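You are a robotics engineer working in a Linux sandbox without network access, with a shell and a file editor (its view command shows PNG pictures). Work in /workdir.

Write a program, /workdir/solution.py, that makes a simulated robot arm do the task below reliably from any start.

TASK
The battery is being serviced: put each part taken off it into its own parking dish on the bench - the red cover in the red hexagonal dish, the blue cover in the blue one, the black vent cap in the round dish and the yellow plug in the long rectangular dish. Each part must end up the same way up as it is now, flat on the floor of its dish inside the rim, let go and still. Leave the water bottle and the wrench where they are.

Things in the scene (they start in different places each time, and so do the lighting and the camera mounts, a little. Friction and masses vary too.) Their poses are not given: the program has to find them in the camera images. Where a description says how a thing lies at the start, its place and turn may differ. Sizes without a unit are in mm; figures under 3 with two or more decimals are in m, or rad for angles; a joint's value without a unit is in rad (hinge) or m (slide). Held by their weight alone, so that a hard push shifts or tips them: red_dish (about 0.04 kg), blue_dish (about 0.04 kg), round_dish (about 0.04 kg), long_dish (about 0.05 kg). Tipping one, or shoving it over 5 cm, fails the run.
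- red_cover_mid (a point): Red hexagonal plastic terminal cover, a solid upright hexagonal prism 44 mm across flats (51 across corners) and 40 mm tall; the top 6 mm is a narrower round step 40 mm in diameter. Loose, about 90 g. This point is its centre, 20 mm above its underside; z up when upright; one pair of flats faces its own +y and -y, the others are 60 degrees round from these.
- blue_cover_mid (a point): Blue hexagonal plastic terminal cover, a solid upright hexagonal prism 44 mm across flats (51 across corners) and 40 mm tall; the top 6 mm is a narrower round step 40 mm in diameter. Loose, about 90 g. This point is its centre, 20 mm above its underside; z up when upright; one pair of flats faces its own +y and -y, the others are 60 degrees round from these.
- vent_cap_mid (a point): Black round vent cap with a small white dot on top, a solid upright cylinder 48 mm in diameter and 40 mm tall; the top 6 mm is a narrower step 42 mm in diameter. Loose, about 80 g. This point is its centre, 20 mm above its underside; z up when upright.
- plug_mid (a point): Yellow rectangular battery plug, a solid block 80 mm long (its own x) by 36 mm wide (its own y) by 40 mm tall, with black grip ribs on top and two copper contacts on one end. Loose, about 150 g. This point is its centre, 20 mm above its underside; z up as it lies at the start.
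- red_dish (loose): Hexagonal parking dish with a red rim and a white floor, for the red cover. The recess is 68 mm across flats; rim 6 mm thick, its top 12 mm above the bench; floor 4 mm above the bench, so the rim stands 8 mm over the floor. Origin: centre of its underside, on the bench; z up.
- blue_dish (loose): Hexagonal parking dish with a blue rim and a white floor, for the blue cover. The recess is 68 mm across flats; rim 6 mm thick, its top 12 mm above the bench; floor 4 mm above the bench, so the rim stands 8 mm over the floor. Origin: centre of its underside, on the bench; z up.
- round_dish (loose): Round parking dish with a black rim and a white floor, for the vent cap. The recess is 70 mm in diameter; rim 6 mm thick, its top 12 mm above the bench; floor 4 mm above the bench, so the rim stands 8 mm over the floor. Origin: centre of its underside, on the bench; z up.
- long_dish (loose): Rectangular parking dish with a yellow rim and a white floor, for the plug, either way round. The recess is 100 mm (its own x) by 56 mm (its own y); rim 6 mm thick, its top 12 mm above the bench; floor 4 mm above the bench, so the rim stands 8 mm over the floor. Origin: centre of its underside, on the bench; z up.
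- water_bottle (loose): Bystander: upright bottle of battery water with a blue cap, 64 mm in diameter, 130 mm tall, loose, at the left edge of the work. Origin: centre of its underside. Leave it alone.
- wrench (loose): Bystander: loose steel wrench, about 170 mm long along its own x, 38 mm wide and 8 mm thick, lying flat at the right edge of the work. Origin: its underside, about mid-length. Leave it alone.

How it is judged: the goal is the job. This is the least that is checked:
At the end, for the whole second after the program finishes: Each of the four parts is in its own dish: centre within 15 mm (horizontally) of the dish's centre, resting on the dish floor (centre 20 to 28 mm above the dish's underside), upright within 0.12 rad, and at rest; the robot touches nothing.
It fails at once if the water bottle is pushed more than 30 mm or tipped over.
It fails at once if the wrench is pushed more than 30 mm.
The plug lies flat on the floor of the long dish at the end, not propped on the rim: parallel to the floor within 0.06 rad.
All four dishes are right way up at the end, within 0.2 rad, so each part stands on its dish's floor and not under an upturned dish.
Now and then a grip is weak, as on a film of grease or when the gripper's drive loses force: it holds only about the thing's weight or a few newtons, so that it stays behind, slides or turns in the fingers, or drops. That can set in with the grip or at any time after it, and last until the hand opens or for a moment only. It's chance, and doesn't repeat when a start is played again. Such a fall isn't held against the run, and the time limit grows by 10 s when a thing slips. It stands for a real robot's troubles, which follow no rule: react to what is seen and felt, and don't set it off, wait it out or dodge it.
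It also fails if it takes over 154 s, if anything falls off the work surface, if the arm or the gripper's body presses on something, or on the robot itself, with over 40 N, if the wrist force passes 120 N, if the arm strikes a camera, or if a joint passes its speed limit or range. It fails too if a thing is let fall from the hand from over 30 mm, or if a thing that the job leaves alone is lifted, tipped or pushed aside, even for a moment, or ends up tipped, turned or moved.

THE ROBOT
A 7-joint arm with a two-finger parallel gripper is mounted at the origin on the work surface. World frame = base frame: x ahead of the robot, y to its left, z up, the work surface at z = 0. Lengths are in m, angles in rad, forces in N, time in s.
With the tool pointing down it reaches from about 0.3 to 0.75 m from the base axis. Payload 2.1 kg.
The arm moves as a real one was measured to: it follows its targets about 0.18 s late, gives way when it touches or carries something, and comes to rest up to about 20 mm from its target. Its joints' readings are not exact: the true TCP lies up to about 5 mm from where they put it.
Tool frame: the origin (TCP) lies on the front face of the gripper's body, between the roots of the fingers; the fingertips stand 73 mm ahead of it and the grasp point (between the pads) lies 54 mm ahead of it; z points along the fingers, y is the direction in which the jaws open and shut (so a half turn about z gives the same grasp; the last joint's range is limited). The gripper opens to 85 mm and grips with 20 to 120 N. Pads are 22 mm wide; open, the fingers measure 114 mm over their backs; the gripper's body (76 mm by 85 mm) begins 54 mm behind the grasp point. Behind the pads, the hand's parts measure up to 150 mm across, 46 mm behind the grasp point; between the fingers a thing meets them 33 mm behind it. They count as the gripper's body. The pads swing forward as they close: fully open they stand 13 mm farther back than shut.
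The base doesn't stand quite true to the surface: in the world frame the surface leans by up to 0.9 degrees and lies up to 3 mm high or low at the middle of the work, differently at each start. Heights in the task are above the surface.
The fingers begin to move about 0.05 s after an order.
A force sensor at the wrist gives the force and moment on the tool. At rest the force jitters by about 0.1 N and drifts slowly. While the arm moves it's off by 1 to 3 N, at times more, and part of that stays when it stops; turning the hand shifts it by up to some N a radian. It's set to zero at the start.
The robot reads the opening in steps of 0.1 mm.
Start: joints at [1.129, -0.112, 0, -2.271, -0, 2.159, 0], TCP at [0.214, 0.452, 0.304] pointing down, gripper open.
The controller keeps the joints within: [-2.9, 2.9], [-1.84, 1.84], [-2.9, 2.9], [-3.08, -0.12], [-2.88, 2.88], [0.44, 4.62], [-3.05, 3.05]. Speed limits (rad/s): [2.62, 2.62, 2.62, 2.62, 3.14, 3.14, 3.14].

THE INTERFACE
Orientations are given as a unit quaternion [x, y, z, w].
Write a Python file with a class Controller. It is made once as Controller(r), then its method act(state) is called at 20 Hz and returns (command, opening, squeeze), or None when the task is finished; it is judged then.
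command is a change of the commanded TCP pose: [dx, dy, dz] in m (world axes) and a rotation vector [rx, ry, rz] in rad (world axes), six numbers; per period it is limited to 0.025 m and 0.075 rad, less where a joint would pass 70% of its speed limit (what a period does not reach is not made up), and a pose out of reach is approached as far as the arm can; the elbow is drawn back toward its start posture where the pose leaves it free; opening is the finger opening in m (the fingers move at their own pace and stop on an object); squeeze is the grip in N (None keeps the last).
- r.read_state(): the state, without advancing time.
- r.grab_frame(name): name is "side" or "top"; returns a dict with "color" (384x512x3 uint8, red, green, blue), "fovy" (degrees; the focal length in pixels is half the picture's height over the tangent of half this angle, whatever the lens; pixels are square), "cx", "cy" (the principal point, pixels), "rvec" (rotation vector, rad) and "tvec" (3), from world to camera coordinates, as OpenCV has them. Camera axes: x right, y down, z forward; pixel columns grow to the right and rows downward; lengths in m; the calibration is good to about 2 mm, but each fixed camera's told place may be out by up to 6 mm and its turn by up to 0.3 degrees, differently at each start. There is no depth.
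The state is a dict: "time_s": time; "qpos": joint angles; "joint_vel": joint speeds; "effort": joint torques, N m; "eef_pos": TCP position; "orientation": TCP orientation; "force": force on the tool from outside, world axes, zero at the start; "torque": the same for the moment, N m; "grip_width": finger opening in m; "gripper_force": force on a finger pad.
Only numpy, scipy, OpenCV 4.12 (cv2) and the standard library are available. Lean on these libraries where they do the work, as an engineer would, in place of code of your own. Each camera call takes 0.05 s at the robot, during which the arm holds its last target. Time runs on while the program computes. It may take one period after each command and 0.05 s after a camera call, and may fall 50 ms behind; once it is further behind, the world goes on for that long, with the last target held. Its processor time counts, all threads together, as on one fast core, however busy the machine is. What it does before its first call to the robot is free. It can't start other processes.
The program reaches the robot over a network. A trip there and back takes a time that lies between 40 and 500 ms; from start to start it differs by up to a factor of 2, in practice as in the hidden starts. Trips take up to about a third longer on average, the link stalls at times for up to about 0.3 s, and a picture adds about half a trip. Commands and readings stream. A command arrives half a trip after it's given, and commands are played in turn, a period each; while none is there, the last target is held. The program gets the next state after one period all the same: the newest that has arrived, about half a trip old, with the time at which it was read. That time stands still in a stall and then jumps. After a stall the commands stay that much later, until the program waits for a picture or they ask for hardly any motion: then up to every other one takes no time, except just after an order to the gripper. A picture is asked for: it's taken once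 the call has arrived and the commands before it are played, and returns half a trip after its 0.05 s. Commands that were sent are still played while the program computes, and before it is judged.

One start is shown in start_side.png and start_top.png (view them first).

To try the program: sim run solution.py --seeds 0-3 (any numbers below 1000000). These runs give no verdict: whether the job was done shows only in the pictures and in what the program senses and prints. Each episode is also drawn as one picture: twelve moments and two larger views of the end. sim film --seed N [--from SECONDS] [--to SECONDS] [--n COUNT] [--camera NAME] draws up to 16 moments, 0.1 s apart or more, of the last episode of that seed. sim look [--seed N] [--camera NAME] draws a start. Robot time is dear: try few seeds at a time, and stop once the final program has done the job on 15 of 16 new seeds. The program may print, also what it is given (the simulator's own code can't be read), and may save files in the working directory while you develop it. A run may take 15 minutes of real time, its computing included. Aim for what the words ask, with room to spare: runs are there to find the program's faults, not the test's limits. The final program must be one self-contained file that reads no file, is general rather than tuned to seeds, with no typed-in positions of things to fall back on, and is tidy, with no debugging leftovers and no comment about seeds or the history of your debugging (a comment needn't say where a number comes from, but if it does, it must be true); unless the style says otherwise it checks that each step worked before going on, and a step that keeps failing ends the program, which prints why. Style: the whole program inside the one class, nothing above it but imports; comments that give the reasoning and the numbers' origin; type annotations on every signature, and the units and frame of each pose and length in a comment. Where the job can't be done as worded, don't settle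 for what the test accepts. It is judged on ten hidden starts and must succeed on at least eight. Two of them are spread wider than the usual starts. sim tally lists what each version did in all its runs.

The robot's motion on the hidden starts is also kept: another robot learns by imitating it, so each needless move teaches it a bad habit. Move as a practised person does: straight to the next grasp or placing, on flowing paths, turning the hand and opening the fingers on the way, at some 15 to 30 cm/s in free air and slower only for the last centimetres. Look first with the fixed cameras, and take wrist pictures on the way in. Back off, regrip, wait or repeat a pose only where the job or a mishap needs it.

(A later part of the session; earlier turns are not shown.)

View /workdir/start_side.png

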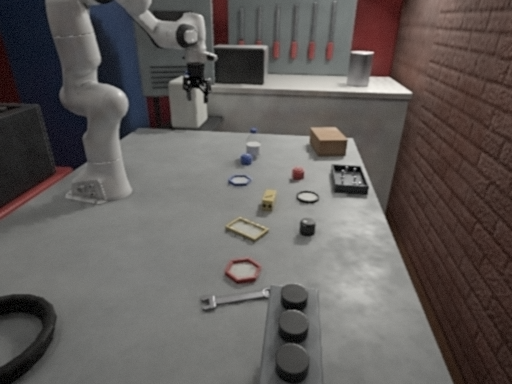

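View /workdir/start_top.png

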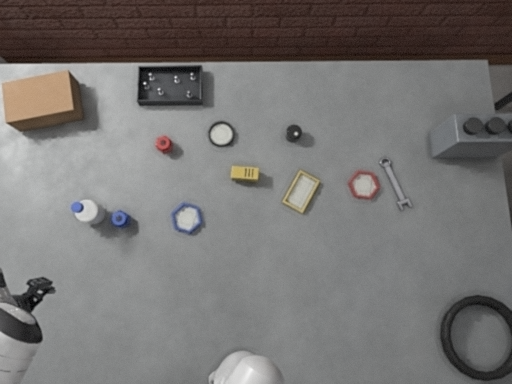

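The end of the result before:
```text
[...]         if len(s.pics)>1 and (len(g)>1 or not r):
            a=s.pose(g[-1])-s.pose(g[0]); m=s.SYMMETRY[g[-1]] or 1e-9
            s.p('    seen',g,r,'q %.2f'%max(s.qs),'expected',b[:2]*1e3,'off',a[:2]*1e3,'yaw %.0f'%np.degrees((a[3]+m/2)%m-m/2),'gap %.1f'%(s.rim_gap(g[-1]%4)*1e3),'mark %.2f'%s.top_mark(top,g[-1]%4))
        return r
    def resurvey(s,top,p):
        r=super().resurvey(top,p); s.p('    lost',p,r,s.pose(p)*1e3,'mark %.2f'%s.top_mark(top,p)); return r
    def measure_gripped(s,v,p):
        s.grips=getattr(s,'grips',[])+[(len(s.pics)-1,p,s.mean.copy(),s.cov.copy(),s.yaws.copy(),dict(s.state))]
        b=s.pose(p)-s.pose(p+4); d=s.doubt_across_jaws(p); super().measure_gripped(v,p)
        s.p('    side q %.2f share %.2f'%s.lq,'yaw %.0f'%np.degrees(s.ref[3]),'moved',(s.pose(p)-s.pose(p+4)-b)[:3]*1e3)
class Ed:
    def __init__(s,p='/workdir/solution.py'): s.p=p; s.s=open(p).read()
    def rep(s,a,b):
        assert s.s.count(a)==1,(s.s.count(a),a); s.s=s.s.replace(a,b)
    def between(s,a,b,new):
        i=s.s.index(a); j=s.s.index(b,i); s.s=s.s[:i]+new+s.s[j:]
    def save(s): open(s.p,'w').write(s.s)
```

```bash
cd /workdir; sed -n 284,312p solution.py; echo ......; sed -n 560,860p solution.py
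```

```bash
cd /workdir; sed -n 860,1160p solution.py
```

```text
        # Moment = lever x force, about a sensor at the flange.
        fx, fy, _, mx, my, _ = np.mean(loads, axis=0)
        depth = self.TOOL - self.FLANGE + self.GRIP_HEIGHT
        lever = np.array([-my - depth * fx, mx - depth * fy])
        up = np.array([0, 0, first + 0.007, 0])
        for shift in (-0.008 * lever / (np.linalg.norm(lever) + 1e-9), np.zeros(2)):
            aim = goal + np.r_[shift, 0, 0]
            self.pressing = False
            for self.ref in self.glide([np.r_[self.ref[:2], goal[2:]] + up, aim + up], [0.05, 0.03]):
                yield
            path = self.glide([aim + [0, 0, max(first - 0.008, 0.0), 0]], [0.025])
            height = yield from self.lower(part, path, aim)
            if height is None or height < first - 0.004:
                break
        return height

    def release(self, opening: float) -> Steps:
        """Open the fingers to `opening` (m) and see that they let go."""
        held = self.state["grip_width"]
        self.opening = min(opening, self.FULL_OPENING)
        for _ in range(60):
            yield
            width, loaded = self.state["grip_width"], self.state["gripper_force"] > 3.0
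            if width > held + 0.005 and loaded:
                self.opening = held + 0.005  # the finger backs are pressing on something
            elif width > self.opening - 0.003 and not loaded:
                self.pressing = False
                return
        raise RuntimeError("the fingers do not open.")
......
        shift *= min(1, 0.024 / (np.linalg.norm(shift) + 1e-9))
        twist *= min(1, 0.072 / (np.linalg.norm(twist) + 1e-9))
        self.sent_position = self.sent_position + shift
        self.sent_turn = Rotation.from_rotvec(twist) * self.sent_turn
        return np.r_[shift, twist]

    def off_trail(self) -> tuple[np.ndarray, float]:
        """The move (m, rotation vector) onto the recent path, and the path's speed there (m/s).

        The link's delay varies, so the error is taken to the nearest point of the path.
        """
        trail = np.array(self.trail)
        gaps = trail[:, :3] - [0, 0, self.FINGER_LENGTH] - self.grip_point()
        legs = np.diff(gaps, axis=0)
        along = np.clip(-(gaps[:-1] * legs).sum(axis=1) / ((legs ** 2).sum(axis=1) + 1e-12), 0, 1)
        gaps = gaps[:-1] + along[:, None] * legs
        k = np.linalg.norm(gaps, axis=1).argmin()
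        yaw = trail[k, 3] + along[k] * (trail[k + 1, 3] - trail[k, 3])
        turn = self.pointing_down(yaw) * Rotation.from_quat(self.state["orientation"]).inv()
        return np.r_[gaps[k], turn.as_rotvec()], float(np.linalg.norm(legs[k]) / self.PERIOD)

    def wrench(self) -> np.ndarray:
        """The force (N) and the moment (N m) at the wrist."""
        return np.r_[self.state["force"], self.state["torque"]]

    def offset_from(self, pose: np.ndarray) -> np.ndarray:
        """Where the fingertips are (m), from where they would be at a pose of the hand."""
        return self.grip_point() - pose[:3] + [0, 0, self.FINGER_LENGTH]

    def grip_point(self, state: Optional[dict] = None) -> np.ndarray:
        """Where the joints put the point between the fingertips."""
        state = state or self.state
        return state["eef_pos"] + Rotation.from_quat(state["orientation"]).apply(
            [0, 0, self.FINGER_LENGTH])

    def kinematics(self, joints: np.ndarray) -> tuple[np.ndarray, np.ndarray]:
        """The origin and the axis of each of the seven joints."""
        frame, frames = np.eye(4), []
        for (a, d, twist), angle in zip(self.LINKS, joints):
            ct, st, c, s = 1 - abs(twist), twist, np.cos(angle), np.sin(angle)
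            frame = frame @ np.array([[c, -s, 0, a], [s * ct, c * ct, -st, -d * st],
                                      [s * st, c * st, ct, d * ct], [0, 0, 0, 1]])
            frames.append(frame)
        return np.array(frames)[:, :3, 3], np.array(frames)[:, :3, 2]

    @staticmethod
    def jacobian(origins: np.ndarray, axes: np.ndarray, ahead: float) -> np.ndarray:
        """The 6 x 7 Jacobian of the point `ahead` (m) of the last joint, along its axis."""
        return np.vstack([np.cross(axes, origins[-1] + ahead * axes[-1] - origins).T, axes.T])

    def joints_for(self, pose: np.ndarray) -> np.ndarray:
        """Joint angles that bring the TCP to a pose's place, the elbow upright."""
        joints = np.array(self.state["qpos"], float) * [0, 1, 0, 1, 0, 1, 1]
        joints[0] = np.arctan2(pose[1], pose[0])
        for _ in range(4):
            origins, axes = self.kinematics(joints)
            error = np.r_[pose[:3] - origins[-1] - self.TOOL * axes[-1], np.cross(axes[-1], [0, 0, -1])]
            joints[1::2] += np.linalg.pinv(self.jacobian(origins, axes, self.TOOL)[:, 1::2]) @ error
        return joints

    def view_room(self, spots: np.ndarray, pose: np.ndarray) -> np.ndarray:
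        """How far (m) each spot (x, y) on the bench is from what the arm hides from the top."""
        origins, axes = self.kinematics(self.joints_for(pose))
        # The arm as chains of 70 mm balls: from the shoulder to the TCP, across the elbow,
        # along the forearm's bulge and out along the tab on the last link. The sizes were
        # read off the pictures.
        chain = np.vstack([origins[1:], origins[-1] + self.TOOL * axes[-1]])
        bulge, flange = origins[5] - 0.07 * axes[5], origins[-1] + self.FLANGE * axes[-1]
        tab = self.pointing_down(pose[3] - np.pi / 4).apply([0.04, 0, 0])
        starts = np.vstack([chain[:-1], origins[3] - 0.06 * axes[3], bulge - 0.14 * axes[4], flange])
        ends = np.vstack([chain[1:], origins[3] + 0.06 * axes[3], bulge, flange + tab])
        balls = np.linspace(starts, ends, 7).reshape(-1, 3)
        scale = self.top_eye[2] / (self.top_eye[2] - balls[:, 2])
        shadows = self.top_eye[:2] + (balls[:, :2] - self.top_eye[:2]) * scale[:, None]
        return (cdist(spots, shadows) - 0.07 * scale).min(axis=1)

    # --------------------------------------------------------------- the filter

    def pose(self, thing: int) -> np.ndarray:
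        return np.r_[self.block(self.THINGS + 3 * thing) @ self.mean, self.yaws[thing]]

    def block(self, start: int) -> np.ndarray:
        """The matrix that picks three entries out of the filter's state."""
        return np.eye(3, len(self.mean), start)

    def update(self, model: np.ndarray, surprise: np.ndarray, noise: Sequence[float]) -> bool:
        """Kalman update, unless the surprise is over four standard deviations."""
        spread = model @ self.cov @ model.T + np.diag(np.square(noise))
        if surprise @ np.linalg.solve(spread, surprise) > 16:
            return False
        gain = np.linalg.solve(spread, model @ self.cov).T
        self.mean = self.mean + gain @ surprise
        self.cov = self.cov - gain @ spread @ gain.T
        return True

    def move_thing(self, thing: int, model: np.ndarray, constant: np.ndarray, noise: float) -> None:
        """Make a thing's place `model` @ state + `constant`, give or take `noise` (m)."""
        rows = slice(self.THINGS + 3 * thing, self.THINGS + 3 * thing + 3)
        step = np.eye(len(self.mean))
        step[rows] = model
        self.mean, self.cov = step @ self.mean, step @ self.cov @ step.T
        self.mean[rows] += constant
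        self.forget(thing, noise)

    def forget(self, thing: int, distance: float) -> None:
        """Allow that a thing has moved by about `distance` (m)."""
        pick = self.block(self.THINGS + 3 * thing)
        self.cov = self.cov + distance ** 2 * pick.T @ pick

    def rest_on_bench(self, thing: int, height: float, noise: float) -> None:
        """Tell the filter that a thing's underside is `height` (m) above the bench."""
        lean = np.r_[1, self.pose(thing)[:2] - self.middle]
        model = self.block(self.THINGS + 3 * thing)[2:] - lean @ self.block(self.BENCH)
        self.update(model, height - model @ self.mean, [noise])

    def arm_error(self, point: np.ndarray) -> np.ndarray:
        """Maps the state to the true TCP less the reported one; it turns with the arm."""
        return block_diag(self.planar(np.arctan2(point[1], point[0])), 1) @ self.block(self.ARM)

    def hand_pose(self, point: np.ndarray, yaw: float) -> np.ndarray:
        """The pose to ask for so that the true TCP is at `point`."""
        return np.r_[point - self.arm_error(point) @ self.mean, yaw]

    def doubt_across_jaws(self, part: int) -> float:
        """The standard deviation (m) of a part's place in the direction the jaws close."""
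        jaw = Rotation.from_quat(self.state["orientation"]).apply([0, 1, 0])
        model = jaw @ (self.block(self.THINGS + 3 * part) - self.arm_error(self.grip_point()))
        return float(np.sqrt(model @ self.cov @ model))

    def centre_in_jaws(self, part: int) -> None:
        """Closing has pushed the part to the middle of the jaws and squared it to them."""
        turn, grip = Rotation.from_quat(self.state["orientation"]), self.grip_point()
        jaw = turn.apply([0, 1, 0]) * [1, 1, 0]
        across = np.outer(jaw, jaw)
        model = (np.eye(3) - across) @ self.block(self.THINGS + 3 * part) + across @ self.arm_error(grip)
        self.move_thing(part, model, across @ grip, 0.0005)
        if part != self.CAP:
            self.yaws[part] = np.arctan2(jaw[0], -jaw[1])

    def move_with_hand(self, part: int, gripped: dict) -> None:
        """Move the part as the hand has moved since the state `gripped`."""
        turn = (Rotation.from_quat(self.state["orientation"])
                * Rotation.from_quat(gripped["orientation"]).inv())
        then, now, matrix = self.grip_point(gripped), self.grip_point(), turn.as_matrix()
        model = matrix @ (self.block(self.THINGS + 3 * part) - self.arm_error(then)) + self.arm_error(now)
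        self.move_thing(part, model, now - matrix @ then, 0.001)
        self.yaws[part] += turn.as_rotvec()[2]

    def placing_pose(self, part: int, yaw: float) -> np.ndarray:
        """The hand's pose that sets the part just gripped in the middle of its dish's floor."""
        grip = self.grip_point()
        hang = self.pose(part)[:3] - grip - self.arm_error(grip) @ self.mean
        turn = self.pointing_down(yaw) * Rotation.from_quat(self.state["orientation"]).inv()
        goal = self.hand_pose(self.pose(part + 4)[:3] - turn.apply(hang)
                              + [0, 0, self.FLOOR + self.FINGER_LENGTH], yaw)
        # Close beside the bottle, up to 4 mm of the dish's 10 mm of play go to the hand's room.
        away = goal[:2] - self.bottle()
        if np.linalg.norm(away) < 0.12:
            room = self.room(goal[None], self.WIDTH[part] + 0.016, part)[0]
            goal[:2] += np.clip(0.008 - room, 0, 0.004) * away / np.linalg.norm(away)
        return goal

    def camera_error(self, name: str, ray: np.ndarray) -> np.ndarray:
        """Maps the state to the shift (m) that a camera's errors give a point `ray` from it."""
        start = self.CAMERA[name]
        return self.block(start) + np.cross(np.eye(3), ray).T @ self.block(start + 3)

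    def seen_model(self, view: dict, thing: int) -> np.ndarray:
        """Maps the state to where a thing appears if the camera stands as it is told to."""
        return (self.block(self.THINGS + 3 * thing)
                + self.camera_error(view["name"], self.pose(thing)[:3] - view["eye"]))

    def bottle(self) -> np.ndarray:
        """The x, y of the bottle's axis."""
        ray = self.bottle_cap - self.top_eye
        error = self.camera_error("top", ray) @ self.mean
        return (self.bottle_cap - error + ray * error[2] / ray[2])[:2]

    def apparent(self, view: dict, thing: int) -> np.ndarray:
        return np.r_[self.seen_model(view, thing) @ self.mean, self.yaws[thing]]

    def observe(self, view: dict, thing: int, seen: np.ndarray,
                noise: tuple[float, float] = (0.25, 0.25)) -> bool:
        """Update the filter with a fitted pose, good to `noise` pixels across and down."""
        expected = self.apparent(view, thing)[:3]
        pixel = self.project(view, expected)
        slope = (self.project(view, expected + 1e-4 * np.eye(3)) - pixel).T / 1e-4
        return self.update(slope @ self.seen_model(view, thing),
                           self.project(view, seen[:3]) - pixel, noise)

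    # ------------------------------------------------------------------- seeing

    def survey(self) -> None:
        """Find everything from the top; the side view then adds the bench's height and lean."""
        for _ in range(3):
            top = self.look("top")
            self.top_eye = top["eye"]
            maps, allowed = self.all_colour_maps(top), self.open_ground()
            found = {i: self.search(maps[i], i, allowed) for i in range(8)}
            absent = [self.NAMES[i] for i in found if not found[i]]
            if not absent:
                break
        else:
            raise RuntimeError(f"the top camera does not show the {', '.join(absent)}.")
        self.middle = np.mean([poses[0][:2] for poses in found.values()], axis=0)
        for thing, poses in found.items():
            self.put(thing, poses.pop(0), 0.0)
        for thing in found:
            if not self.measure(top, [thing], found):
                raise RuntimeError(f"what was taken for the {self.NAMES[thing]} has another shape.")
        self.find_bottle(top)

        # The cameras may disagree by some pixels: a first round finds by how much.
        side = self.look("side")
        shift = np.zeros(4)
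        for final in (False, True):
            poses = [self.apparent(side, thing) + shift for thing in range(8)]
            fits = {}
            for thing in range(8) if final else range(4, 8):
                others = [self.silhouette(side, i, poses[i]) for i in range(8) if i != thing]
                seen, quality, share = self.fit(side, [thing], [poses[thing]], others, False)
                if quality > 0.5 and share > 0.8:
                    fits[thing] = seen[0]
            if fits and not final:
                shift = np.median([fits[thing] - poses[thing] for thing in fits], axis=0)
        for thing, seen in fits.items():
            self.observe(side, thing, seen)

    def put(self, thing: int, pose: np.ndarray, height: float) -> None:
        """Start a thing afresh in the filter, near `pose` and `height` (m) above the bench."""
        self.move_thing(thing, np.zeros((3, len(self.mean))), pose[:3], 0.02)
        self.yaws[thing] = pose[3]
        self.rest_on_bench(thing, height, 0.0002)

    def measure(self, top: dict, group: list[int],
                guesses: Optional[dict[int, list[np.ndarray]]] = None) -> bool:
        """Fit things that overlap in the top view (lowest first), and update the filter.

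        The fit starts from where they are thought to be, and from any further `guesses`.
        """
        others = [self.silhouette(top, i, self.apparent(top, i)) for i in range(8) if i not in group]
        starts = product(*([self.apparent(top, i)] + (guesses or {}).get(i, []) for i in group))
        fits = [self.fit(top, group, list(poses), others, True) for poses in starts]
        # A cover's corners stand out by only a pixel, so unless the hand has set its yaw,
        # other yaws are tried.
        if group[-1] in self.COVERS and not self.seated[group[-1]]:
            poses = list(max(fits, key=itemgetter(1))[0])
            fits += [self.fit(top, group, poses[:-1] + [poses[-1] + [0, 0, 0, twist]], others, True)
                     for twist in (-0.35, 0.35)]
        seen, quality, _ = max(fits, key=itemgetter(1))
        if quality < 0.55:  # true fits scored from 0.65 up
            return False
        for thing, pose in zip(group, seen):
            self.yaws[thing] = pose[3]
            if not self.observe(top, thing, pose):  # it has been moved
                self.put(thing, pose, self.FLOOR * (thing + 4 in group))
                self.observe(top, thing, pose)
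                self.seated[thing % 4] = False
                if thing % 4 not in self.todo:
                    self.unseen.add(thing % 4)
        return True

    def measure_gripped(self, side: dict, part: int) -> None:
        """See where closing has pushed the part, which ties the cameras to the arm."""
        pose, grip = np.r_[self.apparent(side, part)[:3], self.ref[3]], self.grip_point()
        hand = grip + self.arm_error(grip) @ self.mean - self.pose(part)[:3]
        centre, half = self.planar(-pose[3]) @ hand[:2], self.WIDTH[part] / 2
        # The fingertips are drawn with the part, as 22 x 10 mm bars that stop short of their
        # tapered ends; the linkage above them is left out of the fit.
        tip, root = hand[2] + 0.009, hand[2] + 0.038
        toward_camera = np.sign((self.planar(-pose[3]) @ (side["eye"] - pose[:3])[:2])[1])
        far, near = ((self.rectangle(0.022, 0.010) + centre + [0, sign * (half + 0.005)], tip, root)
                     for sign in (-toward_camera, toward_camera))
        self.shapes[self.GRIPPED] = [(self.rectangle(0.036, 0.12) + centre, root + 0.004, root + 0.08)]
        others = [self.silhouette(side, self.GRIPPED, pose)]
        others += [self.silhouette(side, i, self.apparent(side, i)) for i in range(8) if i != part]
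        self.shapes[self.GRIPPED] = [far] + self.shapes[part][:2] + [near]
        for _ in range(2):  # the second pass is centred on the first one's result
            (pose,), quality, share = self.fit(side, [self.GRIPPED], [pose], others, False)
        if quality > 0.5 and share > 0.4:
            self.observe(side, part, pose, (0.35, 1.2))  # the taper blurs the height

    def check_parked(self) -> None:
        """Look at the parts set down since the last look; any that is amiss is due again."""
        parts = [i for i in self.unseen if self.in_view(i + 4)]
        if not parts:
            return
        top = self.look("top")
        for part in parts:
            self.forget(part + 4, 0.0005)
            found = self.measure(top, [part + 4, part]) or self.resurvey(top, part)
            self.unseen.discard(part)
            if not found:
                self.missing.add(part)
                continue
            if not self.seated[part]:
                self.require_upright(top, part)
            # A part propped on the rim leans inward and looks some 6 mm better placed
            # than it is, so more room is asked of one that was not felt to be seated.
            if self.rim_gap(part) < (0.0 if self.seated[part] else 0.0065):
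                print(f"The {self.NAMES[part]} is not well inside its dish.")
```

```text
                print(f"The {self.NAMES[part]} is not well inside its dish.")
                self.todo.add(part)

    def top_mark(self, top: dict, part: int) -> float:
        """The contrast of the mark on a part's top: dark centre, white dot or dark ribs."""
        pose = self.apparent(top, part)
        grid = np.mgrid[-0.034:0.035:0.002, -0.018:0.019:0.002].reshape(2, -1).T
        spots = np.c_[grid @ self.planar(pose[3]).T + pose[:2], np.full(len(grid), pose[2] + self.PART_HEIGHT)]
        pixels = self.project(top, spots).astype(np.float32)
        light = cv2.remap(top["image"], pixels[None], None, cv2.INTER_LINEAR)[0].mean(axis=1)
        radius = np.linalg.norm(grid, axis=1)
        if part == self.PLUG:
            light = light[np.abs(grid[:, 1]) < 0.008]
            return float(1 - np.percentile(light, 5) / np.median(light))
        if part == self.CAP:
            return float(1 - np.median(light[radius < 0.017]) / light[radius < 0.017].max())
        return float(1 - light[radius < 0.005].mean() / light[np.abs(radius - 0.014) < 0.002].mean())

    def require_upright(self, top: dict, part: int) -> None:
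        # Upright parts measured 0.27 or more, the cap 0.64; the limits are about half that.
        if self.top_mark(top, part) < (0.35 if part == self.CAP else 0.14):
            raise RuntimeError(f"the {self.NAMES[part]} has fallen over, and this program "
                               "cannot stand it up again.")

    def in_view(self, thing: int) -> bool:
        """Whether the arm leaves all of a thing in the top camera's view."""
        return bool(self.view_room(self.footprint(thing, 0), self.ref).min() > 0.008)

    def rim_gap(self, part: int) -> float:
        """The least level distance (m) from a part to its dish's rim; negative if over it."""
        return float(self.depth_inside(self.footprint(part + 4, 1), self.footprint(part, 0)).min())

    def footprint(self, thing: int, prism: int) -> np.ndarray:
        pose = self.pose(thing)
        return self.shapes[thing][prism][0] @ self.planar(pose[3]).T + pose[:2]

    def resurvey(self, top: dict, lost: int) -> bool:
        """Search for a lost part, and measure again what is near it, as it may have struck that."""
        maps, cells, allowed = self.all_colour_maps(top), self.plan_cells(), self.open_ground()
        # The bottle's cap is as blue as the cover, and shows beyond the bottle's foot.
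        eye = self.top_eye
        cap = (eye + (self.bottle_cap - eye) * (eye[2] - 0.03) / (eye[2] - self.bottle_cap[2]))[:2]
        allowed &= np.linalg.norm(cells - cap, axis=2) > 0.03
        candidates = self.search(maps[lost], lost, allowed)
        if not candidates:
            return False
        found = candidates.pop(0)
        self.seated[lost] = False
        self.put(lost, found, 0.0)

        nearby = [i for i in range(8) if i != lost and self.in_view(i)
                  and np.linalg.norm(self.pose(i)[:2] - found[:2]) < 0.12]
        guesses = {lost: candidates}
        for thing in nearby:
            before = self.apparent(top, thing)
            near = allowed & (np.linalg.norm(cells - before[:2], axis=2) < 0.06)
            guesses[thing] = [pose + [0, 0, before[2], 0]
                              for pose in self.search(maps[thing], thing, near)[:1]
                              if np.linalg.norm(pose[:2] - before[:2]) > 0.006]
        # A rim of the part's own colour misleads the search, so try all over that dish too.
        dish = self.apparent(top, lost + 4)
        if np.linalg.norm(dish[:2] - found[:2]) < 0.05:
            yaw = found[3] if lost == self.CAP else dish[3]
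            guesses[lost] += [np.r_[dish[:2] + offset, self.FLOOR, yaw]
                              for offset in self.polygon(3, 0.008)]

        # Parts are fitted together with any dish they lie in or against.
        alone = set(nearby) & set(self.DISHES)
        for part in [lost] + [i for i in nearby if i not in self.DISHES]:
            overlap = {i: self.depth_inside(self.footprint(i, 0), self.footprint(part, 0)).max()
                       for i in self.DISHES}
            if part == lost and max(overlap.values()) > 0.003:
                self.put(lost, found, self.FLOOR)
            dishes = [i for i in self.DISHES if overlap[i] > -0.008]
            alone -= set(dishes)
            if not self.measure(top, dishes + [part], guesses) and part == lost:
                return False
        for thing in alone:
            self.measure(top, [thing], guesses)
        return True

    def find_bottle(self, top: dict) -> None:
        """The bottle's cap is the blue spot that is neither the cover nor its dish."""
        height = self.BOTTLE_HEIGHT - 0.003  # some of the cap's side shows as well
        blue, cells = self.colour_maps(top, height)[1], self.plan_cells()
        pixels = self.project(top, np.dstack([cells, np.full(blue.shape, height)])).reshape(-1, 2)
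        for thing in (1, 5):
            outline = self.silhouette(top, thing, self.apparent(top, thing))
            blue[self.depth_inside(outline, pixels).reshape(blue.shape) > -3] = 0
        near = (cells[..., 0] > 0.25) & (np.linalg.norm(cells, axis=2) < 0.85)
        _, score, _, (column, row) = cv2.minMaxLoc(cv2.GaussianBlur(blue, (0, 0), 3.0),
                                                   near.astype(np.uint8))
        if score < 0.15:
            raise RuntimeError("the water bottle is not to be seen, so it cannot be avoided.")
        cap = np.linalg.norm(cells - cells[row, column], axis=2) < 0.022
        self.bottle_cap = np.r_[np.average(cells[cap], axis=0, weights=blue[cap]), height]

    def look(self, name: str) -> dict:
        """A picture with its 3 x 4 projection matrix and the camera's told place."""
        frame = self.robot.grab_frame(name)
        focal = frame["color"].shape[0] / 2 / np.tan(np.radians(frame["fovy"]) / 2)
        lens = np.array([[focal, 0, frame["cx"]], [0, focal, frame["cy"]], [0, 0, 1]])
        turn, shift = Rotation.from_rotvec(frame["rvec"]).as_matrix(), np.array(frame["tvec"])
        return {"name": name, "image": frame["color"].astype(np.float32),
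                "matrix": lens @ np.c_[turn, shift], "eye": -turn.T @ shift}

    @staticmethod
    def project(view: dict, points: np.ndarray) -> np.ndarray:
        rays = points @ view["matrix"][:, :3].T + view["matrix"][:, 3]
        return rays[..., :2] / rays[..., 2:]

    def plan_cells(self) -> np.ndarray:
        """The x, y of each cell of a plan view; x runs along the rows."""
        return self.PLAN_CORNER + self.CELL * np.dstack(np.meshgrid(*map(np.arange, self.PLAN_SIZE)))

    def open_ground(self) -> np.ndarray:
        """The plan view's cells that are ahead of the arm, within reach and not hidden by it."""
        cells = self.plan_cells()
        visible = self.view_room(cells.reshape(-1, 2), self.ref).reshape(cells.shape[:2]) > 0.01
        return visible & (cells[..., 0] > 0.25) & (np.linalg.norm(cells, axis=2) < 0.8)

    def all_colour_maps(self, view: dict) -> list[list[np.ndarray]]:
        """The colour maps for each thing, at the height of most of its colour."""
        return [self.colour_maps(view, 0.03)] * 4 + [self.colour_maps(view, 0.01)] * 4

    def colour_maps(self, view: dict, height: float) -> list[np.ndarray]:
        """Plan views at `height` (m), 0 to 1, of red, blue, black, yellow and small white spots."""
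        cell_to_world = np.array([[self.CELL, 0, self.PLAN_CORNER[0]],
                                  [0, self.CELL, self.PLAN_CORNER[1]], [0, 0, height], [0, 0, 1]])
        plan = cv2.warpPerspective(view["image"], view["matrix"] @ cell_to_world, self.PLAN_SIZE,
                                   flags=cv2.INTER_LINEAR | cv2.WARP_INVERSE_MAP)
        # The grey bench fills most of the view and serves as the reference for brightness,
        # and half way for colour, as it has a tint of its own. Glare adds white to a
        # colour, so bright cells are not scaled down. The ramps were set on sample pictures.
        typical = np.median(plan.reshape(-1, 3)[::7], axis=0)
        plan /= (typical + typical.mean()) / 2
        light = plan.mean(axis=2)
        bench = cv2.medianBlur(np.clip(light * 100, 1, 255).astype(np.uint8), 61) / 100
        r, g, b = np.moveaxis(plan / (np.minimum(light, 1)[..., None] + 0.1), 2, 0)
        red = np.interp(r - g - np.abs(g - b), [0.08, 0.22], [0, 1])
        blue = np.interp(b - np.maximum(r, g), [0.07, 0.2], [0, 1])
        yellow = np.interp(np.minimum(r, g) - b - 0.25 * np.abs(r - g), [0.09, 0.22], [0, 1])
        grey = 1 - np.maximum.reduce([red, blue, yellow])
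        black = np.interp(light / bench, [0.6, 0.85], [1, 0]) * grey
        spots = cv2.morphologyEx(light, cv2.MORPH_TOPHAT, np.ones((7, 7), np.uint8))
        white = np.interp(spots, [0.3, 0.7], [0, 1]) * grey
        return [layer.astype(np.float32) for layer in (red, blue, black, yellow, white)]

    def search(self, maps: list[np.ndarray], thing: int, allowed: np.ndarray) -> list[np.ndarray]:
        """The poses in the allowed cells that match a thing's colour and outline, best first.

        Look-alikes, such as the bottle's cap or a shadow, are left for the fit to reject.
        """
        outline, yaws = self.shapes[thing][0][0], np.arange(0, self.SYMMETRY[thing] or 0.1, np.pi / 12)
        scores = []
        for yaw in yaws:
            if thing != self.CAP or not scores:
                # The colour counts for the thing where it should be, and against it elsewhere.
                whole = self.stamp(outline, yaw)
                around = cv2.dilate(whole, np.ones((7, 7))) - cv2.dilate(whole, np.ones((3, 3)))
                if thing in self.DISHES:
                    recess = self.shapes[thing][1][0]
                    rim = self.stamp(0.97 * outline, yaw) - self.stamp(0.97 * recess, yaw)
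                    weighted = [(1, rim), (-0.5, self.stamp(0.8 * recess, yaw)), (-0.7, around)]
                else:
                    weighted = [(1, self.stamp(0.9 * outline, yaw)), (-0.7, around)]
                match = cv2.filter2D(maps[thing % 4], -1, sum(w * m / m.sum() for w, m in weighted))
            if thing == self.CAP:  # its white dot tells it from other dark things
                column, row = np.round(self.planar(yaw) @ self.shapes[thing][2][0].mean(axis=0) / self.CELL)
                dot = np.roll(cv2.blur(maps[4], (3, 3)), (-int(row), -int(column)), axis=(0, 1))
                scores.append(0.7 * match + 0.3 * dot - 0.3 * (dot < 0.2))
            else:
                scores.append(match)
        best, cells, poses, needed = np.max(scores, axis=0) * allowed, self.plan_cells(), [], 0.25
        while len(poses) < 3 and best.max() > needed:
            row, column = np.unravel_index(best.argmax(), best.shape)
            needed = max(needed, 0.7 * best.max())
            poses.append(np.r_[cells[row, column], 0, yaws[np.argmax([s[row, column] for s in scores])]])
            cv2.circle(best, (int(column), int(row)), 5 if thing == self.CAP else 10, 0, -1)
        return poses

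    def stamp(self, outline: np.ndarray, yaw: float) -> np.ndarray:
        """An outline turned by `yaw` and filled in, in plan view cells."""
        corners = np.round((outline @ self.planar(yaw).T / self.CELL + 25) * 16).astype(np.int32)
        return cv2.fillConvexPoly(np.zeros((51, 51), np.float32), corners, 1, shift=4)

    def fit(self, view: dict, things: list[int], poses: list[np.ndarray],
            others: list[np.ndarray], free_yaw: bool) -> tuple[np.ndarray, float, float]:
        """Slide and turn drawings of things (farthest first) until they match the picture.

        The colour of each face is solved for at every step, so the lighting need not be
        known. Pixels in the outlines `others` are left out. Returns the poses, the share
        of the picture's contrast that is explained, and the share of the pixels used.
        """
        outlines = [self.silhouette(view, thing, pose) for thing, pose in zip(things, poses)]
        corners = np.vstack(outlines)
        low = np.maximum(corners.min(axis=0) - 5, 0).astype(int)
        high = np.minimum(corners.max(axis=0) + 7, view["image"].shape[1::-1]).astype(int)
        if (high - low).min() < 12:  # at or beyond the picture's edge
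            return np.array(poses), 0.0, 0.0
        patch = view["image"][low[1]:high[1], low[0]:high[0]]
        pixels = np.dstack(np.meshgrid(*map(np.arange, low, high))).reshape(-1, 2).astype(float)
        near = np.max([self.depth_inside(outline, pixels) for outline in outlines], axis=0) > -3
        used = near & np.all([self.depth_inside(other, pixels) < -1 for other in others], axis=0)
        if used.sum() < 50:
            return np.array(poses), 0.0, 0.0
        # Shadows and glare disturb the brightness far more than the hue.
        data = cv2.cvtColor(patch, cv2.COLOR_RGB2YCrCb).reshape(-1, 3)[used] * [0.15, 1, 1]
        bearing = np.arctan2(*(pixels - corners.mean(axis=0)).T)
        waves = np.array([wave(k * bearing) for k in (1, 2) for wave in (np.cos, np.sin)])
        sides = 3 if things[0] == self.GRIPPED else 1  # the layer of the first thing's own sides
        free = np.array([[True, True, False, free_yaw and self.SYMMETRY[thing] > 0]
                         for thing in things])

        def posed(change: np.ndarray) -> np.ndarray:
            """The poses after a change, whose unit is 1 mm or 0.04 rad."""
            steps = np.zeros(free.shape)
            steps[free] = change
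            return poses + steps * [0.001, 0.001, 0, 0.04]

        def residuals(change: np.ndarray) -> np.ndarray:
            layers = np.ones((1, len(pixels)))  # each face's share of each pixel
            for thing, pose in zip(things, posed(change)):
                depths = [self.depth_inside(face, pixels) for face in self.faces(view, thing, pose)]
                if thing in self.DISHES:  # the floor shows only through the mouth
                    depths[-1] = np.minimum(depths[-1], depths[-2])
                for cover in np.clip(np.array(depths) + 0.5, 0, 1):
                    layers = np.vstack([layers * (1 - cover), cover])
            # Waves round the thing take up the shading of its sides and its shadow.
            basis = np.vstack([layers, layers[sides] * waves[:2], layers[0] * waves])
            basis = np.ascontiguousarray(basis.T.reshape(*patch.shape[:2], -1), np.float32)
            # A face too thin to show its colour takes that of its neighbours.
            unit = np.eye(basis.shape[2])
            ties = np.vstack([np.diff(unit[1:len(layers)], axis=0), unit[len(layers):]])
            errors = []
            # Blur of the brightness and of the hue, in pixels, as fitted to sample pictures.
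            for blur, channels, count in ((0.8, data[:, :1], len(unit)),
                                          (2.0, data[:, 1:], len(layers) + 2)):
                drawn = cv2.GaussianBlur(basis, (0, 0), blur, borderType=cv2.BORDER_REPLICATE)
                drawn = drawn.reshape(len(pixels), -1)[used, :count].astype(float)
                normal = drawn.T @ drawn + (0.1 * ties.T @ ties + 1e-6 * unit)[:count, :count]
                errors.append(drawn @ np.linalg.solve(normal, drawn.T @ channels) - channels)
            return np.hstack(errors).ravel()

        def slopes(change: np.ndarray) -> np.ndarray:
            base = residuals(change)
            return np.transpose([(residuals(change + step) - base) / 0.2
                                 for step in 0.2 * np.eye(len(change))])

        result = least_squares(residuals, np.zeros(free.sum()), slopes, loss="soft_l1", f_scale=4,
                               x_scale=3.0, ftol=2e-3, max_nfev=12)
        quality = 1 - np.abs(result.fun).sum() / np.abs(data - data.mean(axis=0)).sum()
        return posed(result.x), float(quality), float(used.sum() / near.sum())

    def faces(self, view: dict, thing: int, pose: np.ndarray) -> list[np.ndarray]:
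        """Outlines in the picture (pixels) of each prism's sides and top, in drawing order."""
        faces = []
        for outline, bottom, top in self.shapes[thing]:
            ring, count = outline @ self.planar(pose[3]).T + pose[:2], len(outline)
            pixels = self.project(view, np.c_[np.r_[ring, ring], np.repeat([bottom, top], count) + pose[2]])
            if top > bottom:
                faces.append(self.hull(pixels))
            faces.append(pixels[count:])
        return faces

    def silhouette(self, view: dict, thing: int, pose: np.ndarray) -> np.ndarray:
        return self.hull(np.vstack(self.faces(view, thing, pose)))

    # ----------------------------------------------------------------- geometry

    @staticmethod
    def hull(points: np.ndarray) -> np.ndarray:
        return points[cv2.convexHull(points.astype(np.float32), returnPoints=False)[:, 0]]

    @staticmethod
    def depth_inside(outline: np.ndarray, points: np.ndarray) -> np.ndarray:
        """How far each point lies inside a convex outline, in their unit; negative outside."""
        edges = np.roll(outline, -1, axis=0) - outline
        normals = edges[:, ::-1] * [-1, 1] / (np.hypot(*edges.T)[:, None] + 1e-12)
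        offsets = (normals * outline).sum(axis=1)
        inward = np.sign((normals @ outline.mean(axis=0) - offsets).sum())
        return (inward * (normals @ points.T - offsets[:, None])).min(axis=0)

    @staticmethod
    def polygon(sides: int, flats: float) -> np.ndarray:
        """Corners of a regular polygon `flats` (m) across; a hexagon's flats face +y and -y."""
        angles = np.arange(sides) * 2 * np.pi / sides
        return flats / 2 / np.cos(np.pi / sides) * np.c_[np.cos(angles), np.sin(angles)]

    @staticmethod
    def rectangle(length: float, width: float) -> np.ndarray:
        return np.array([[1, 1], [-1, 1], [-1, -1], [1, -1]]) * [length / 2, width / 2]

    @staticmethod
    def planar(yaw: float) -> np.ndarray:
        return np.array([[np.cos(yaw), -np.sin(yaw)], [np.sin(yaw), np.cos(yaw)]])

    @staticmethod
    def pointing_down(yaw: float) -> Rotation:
        return Rotation.from_euler("xz", [np.pi, yaw])
```

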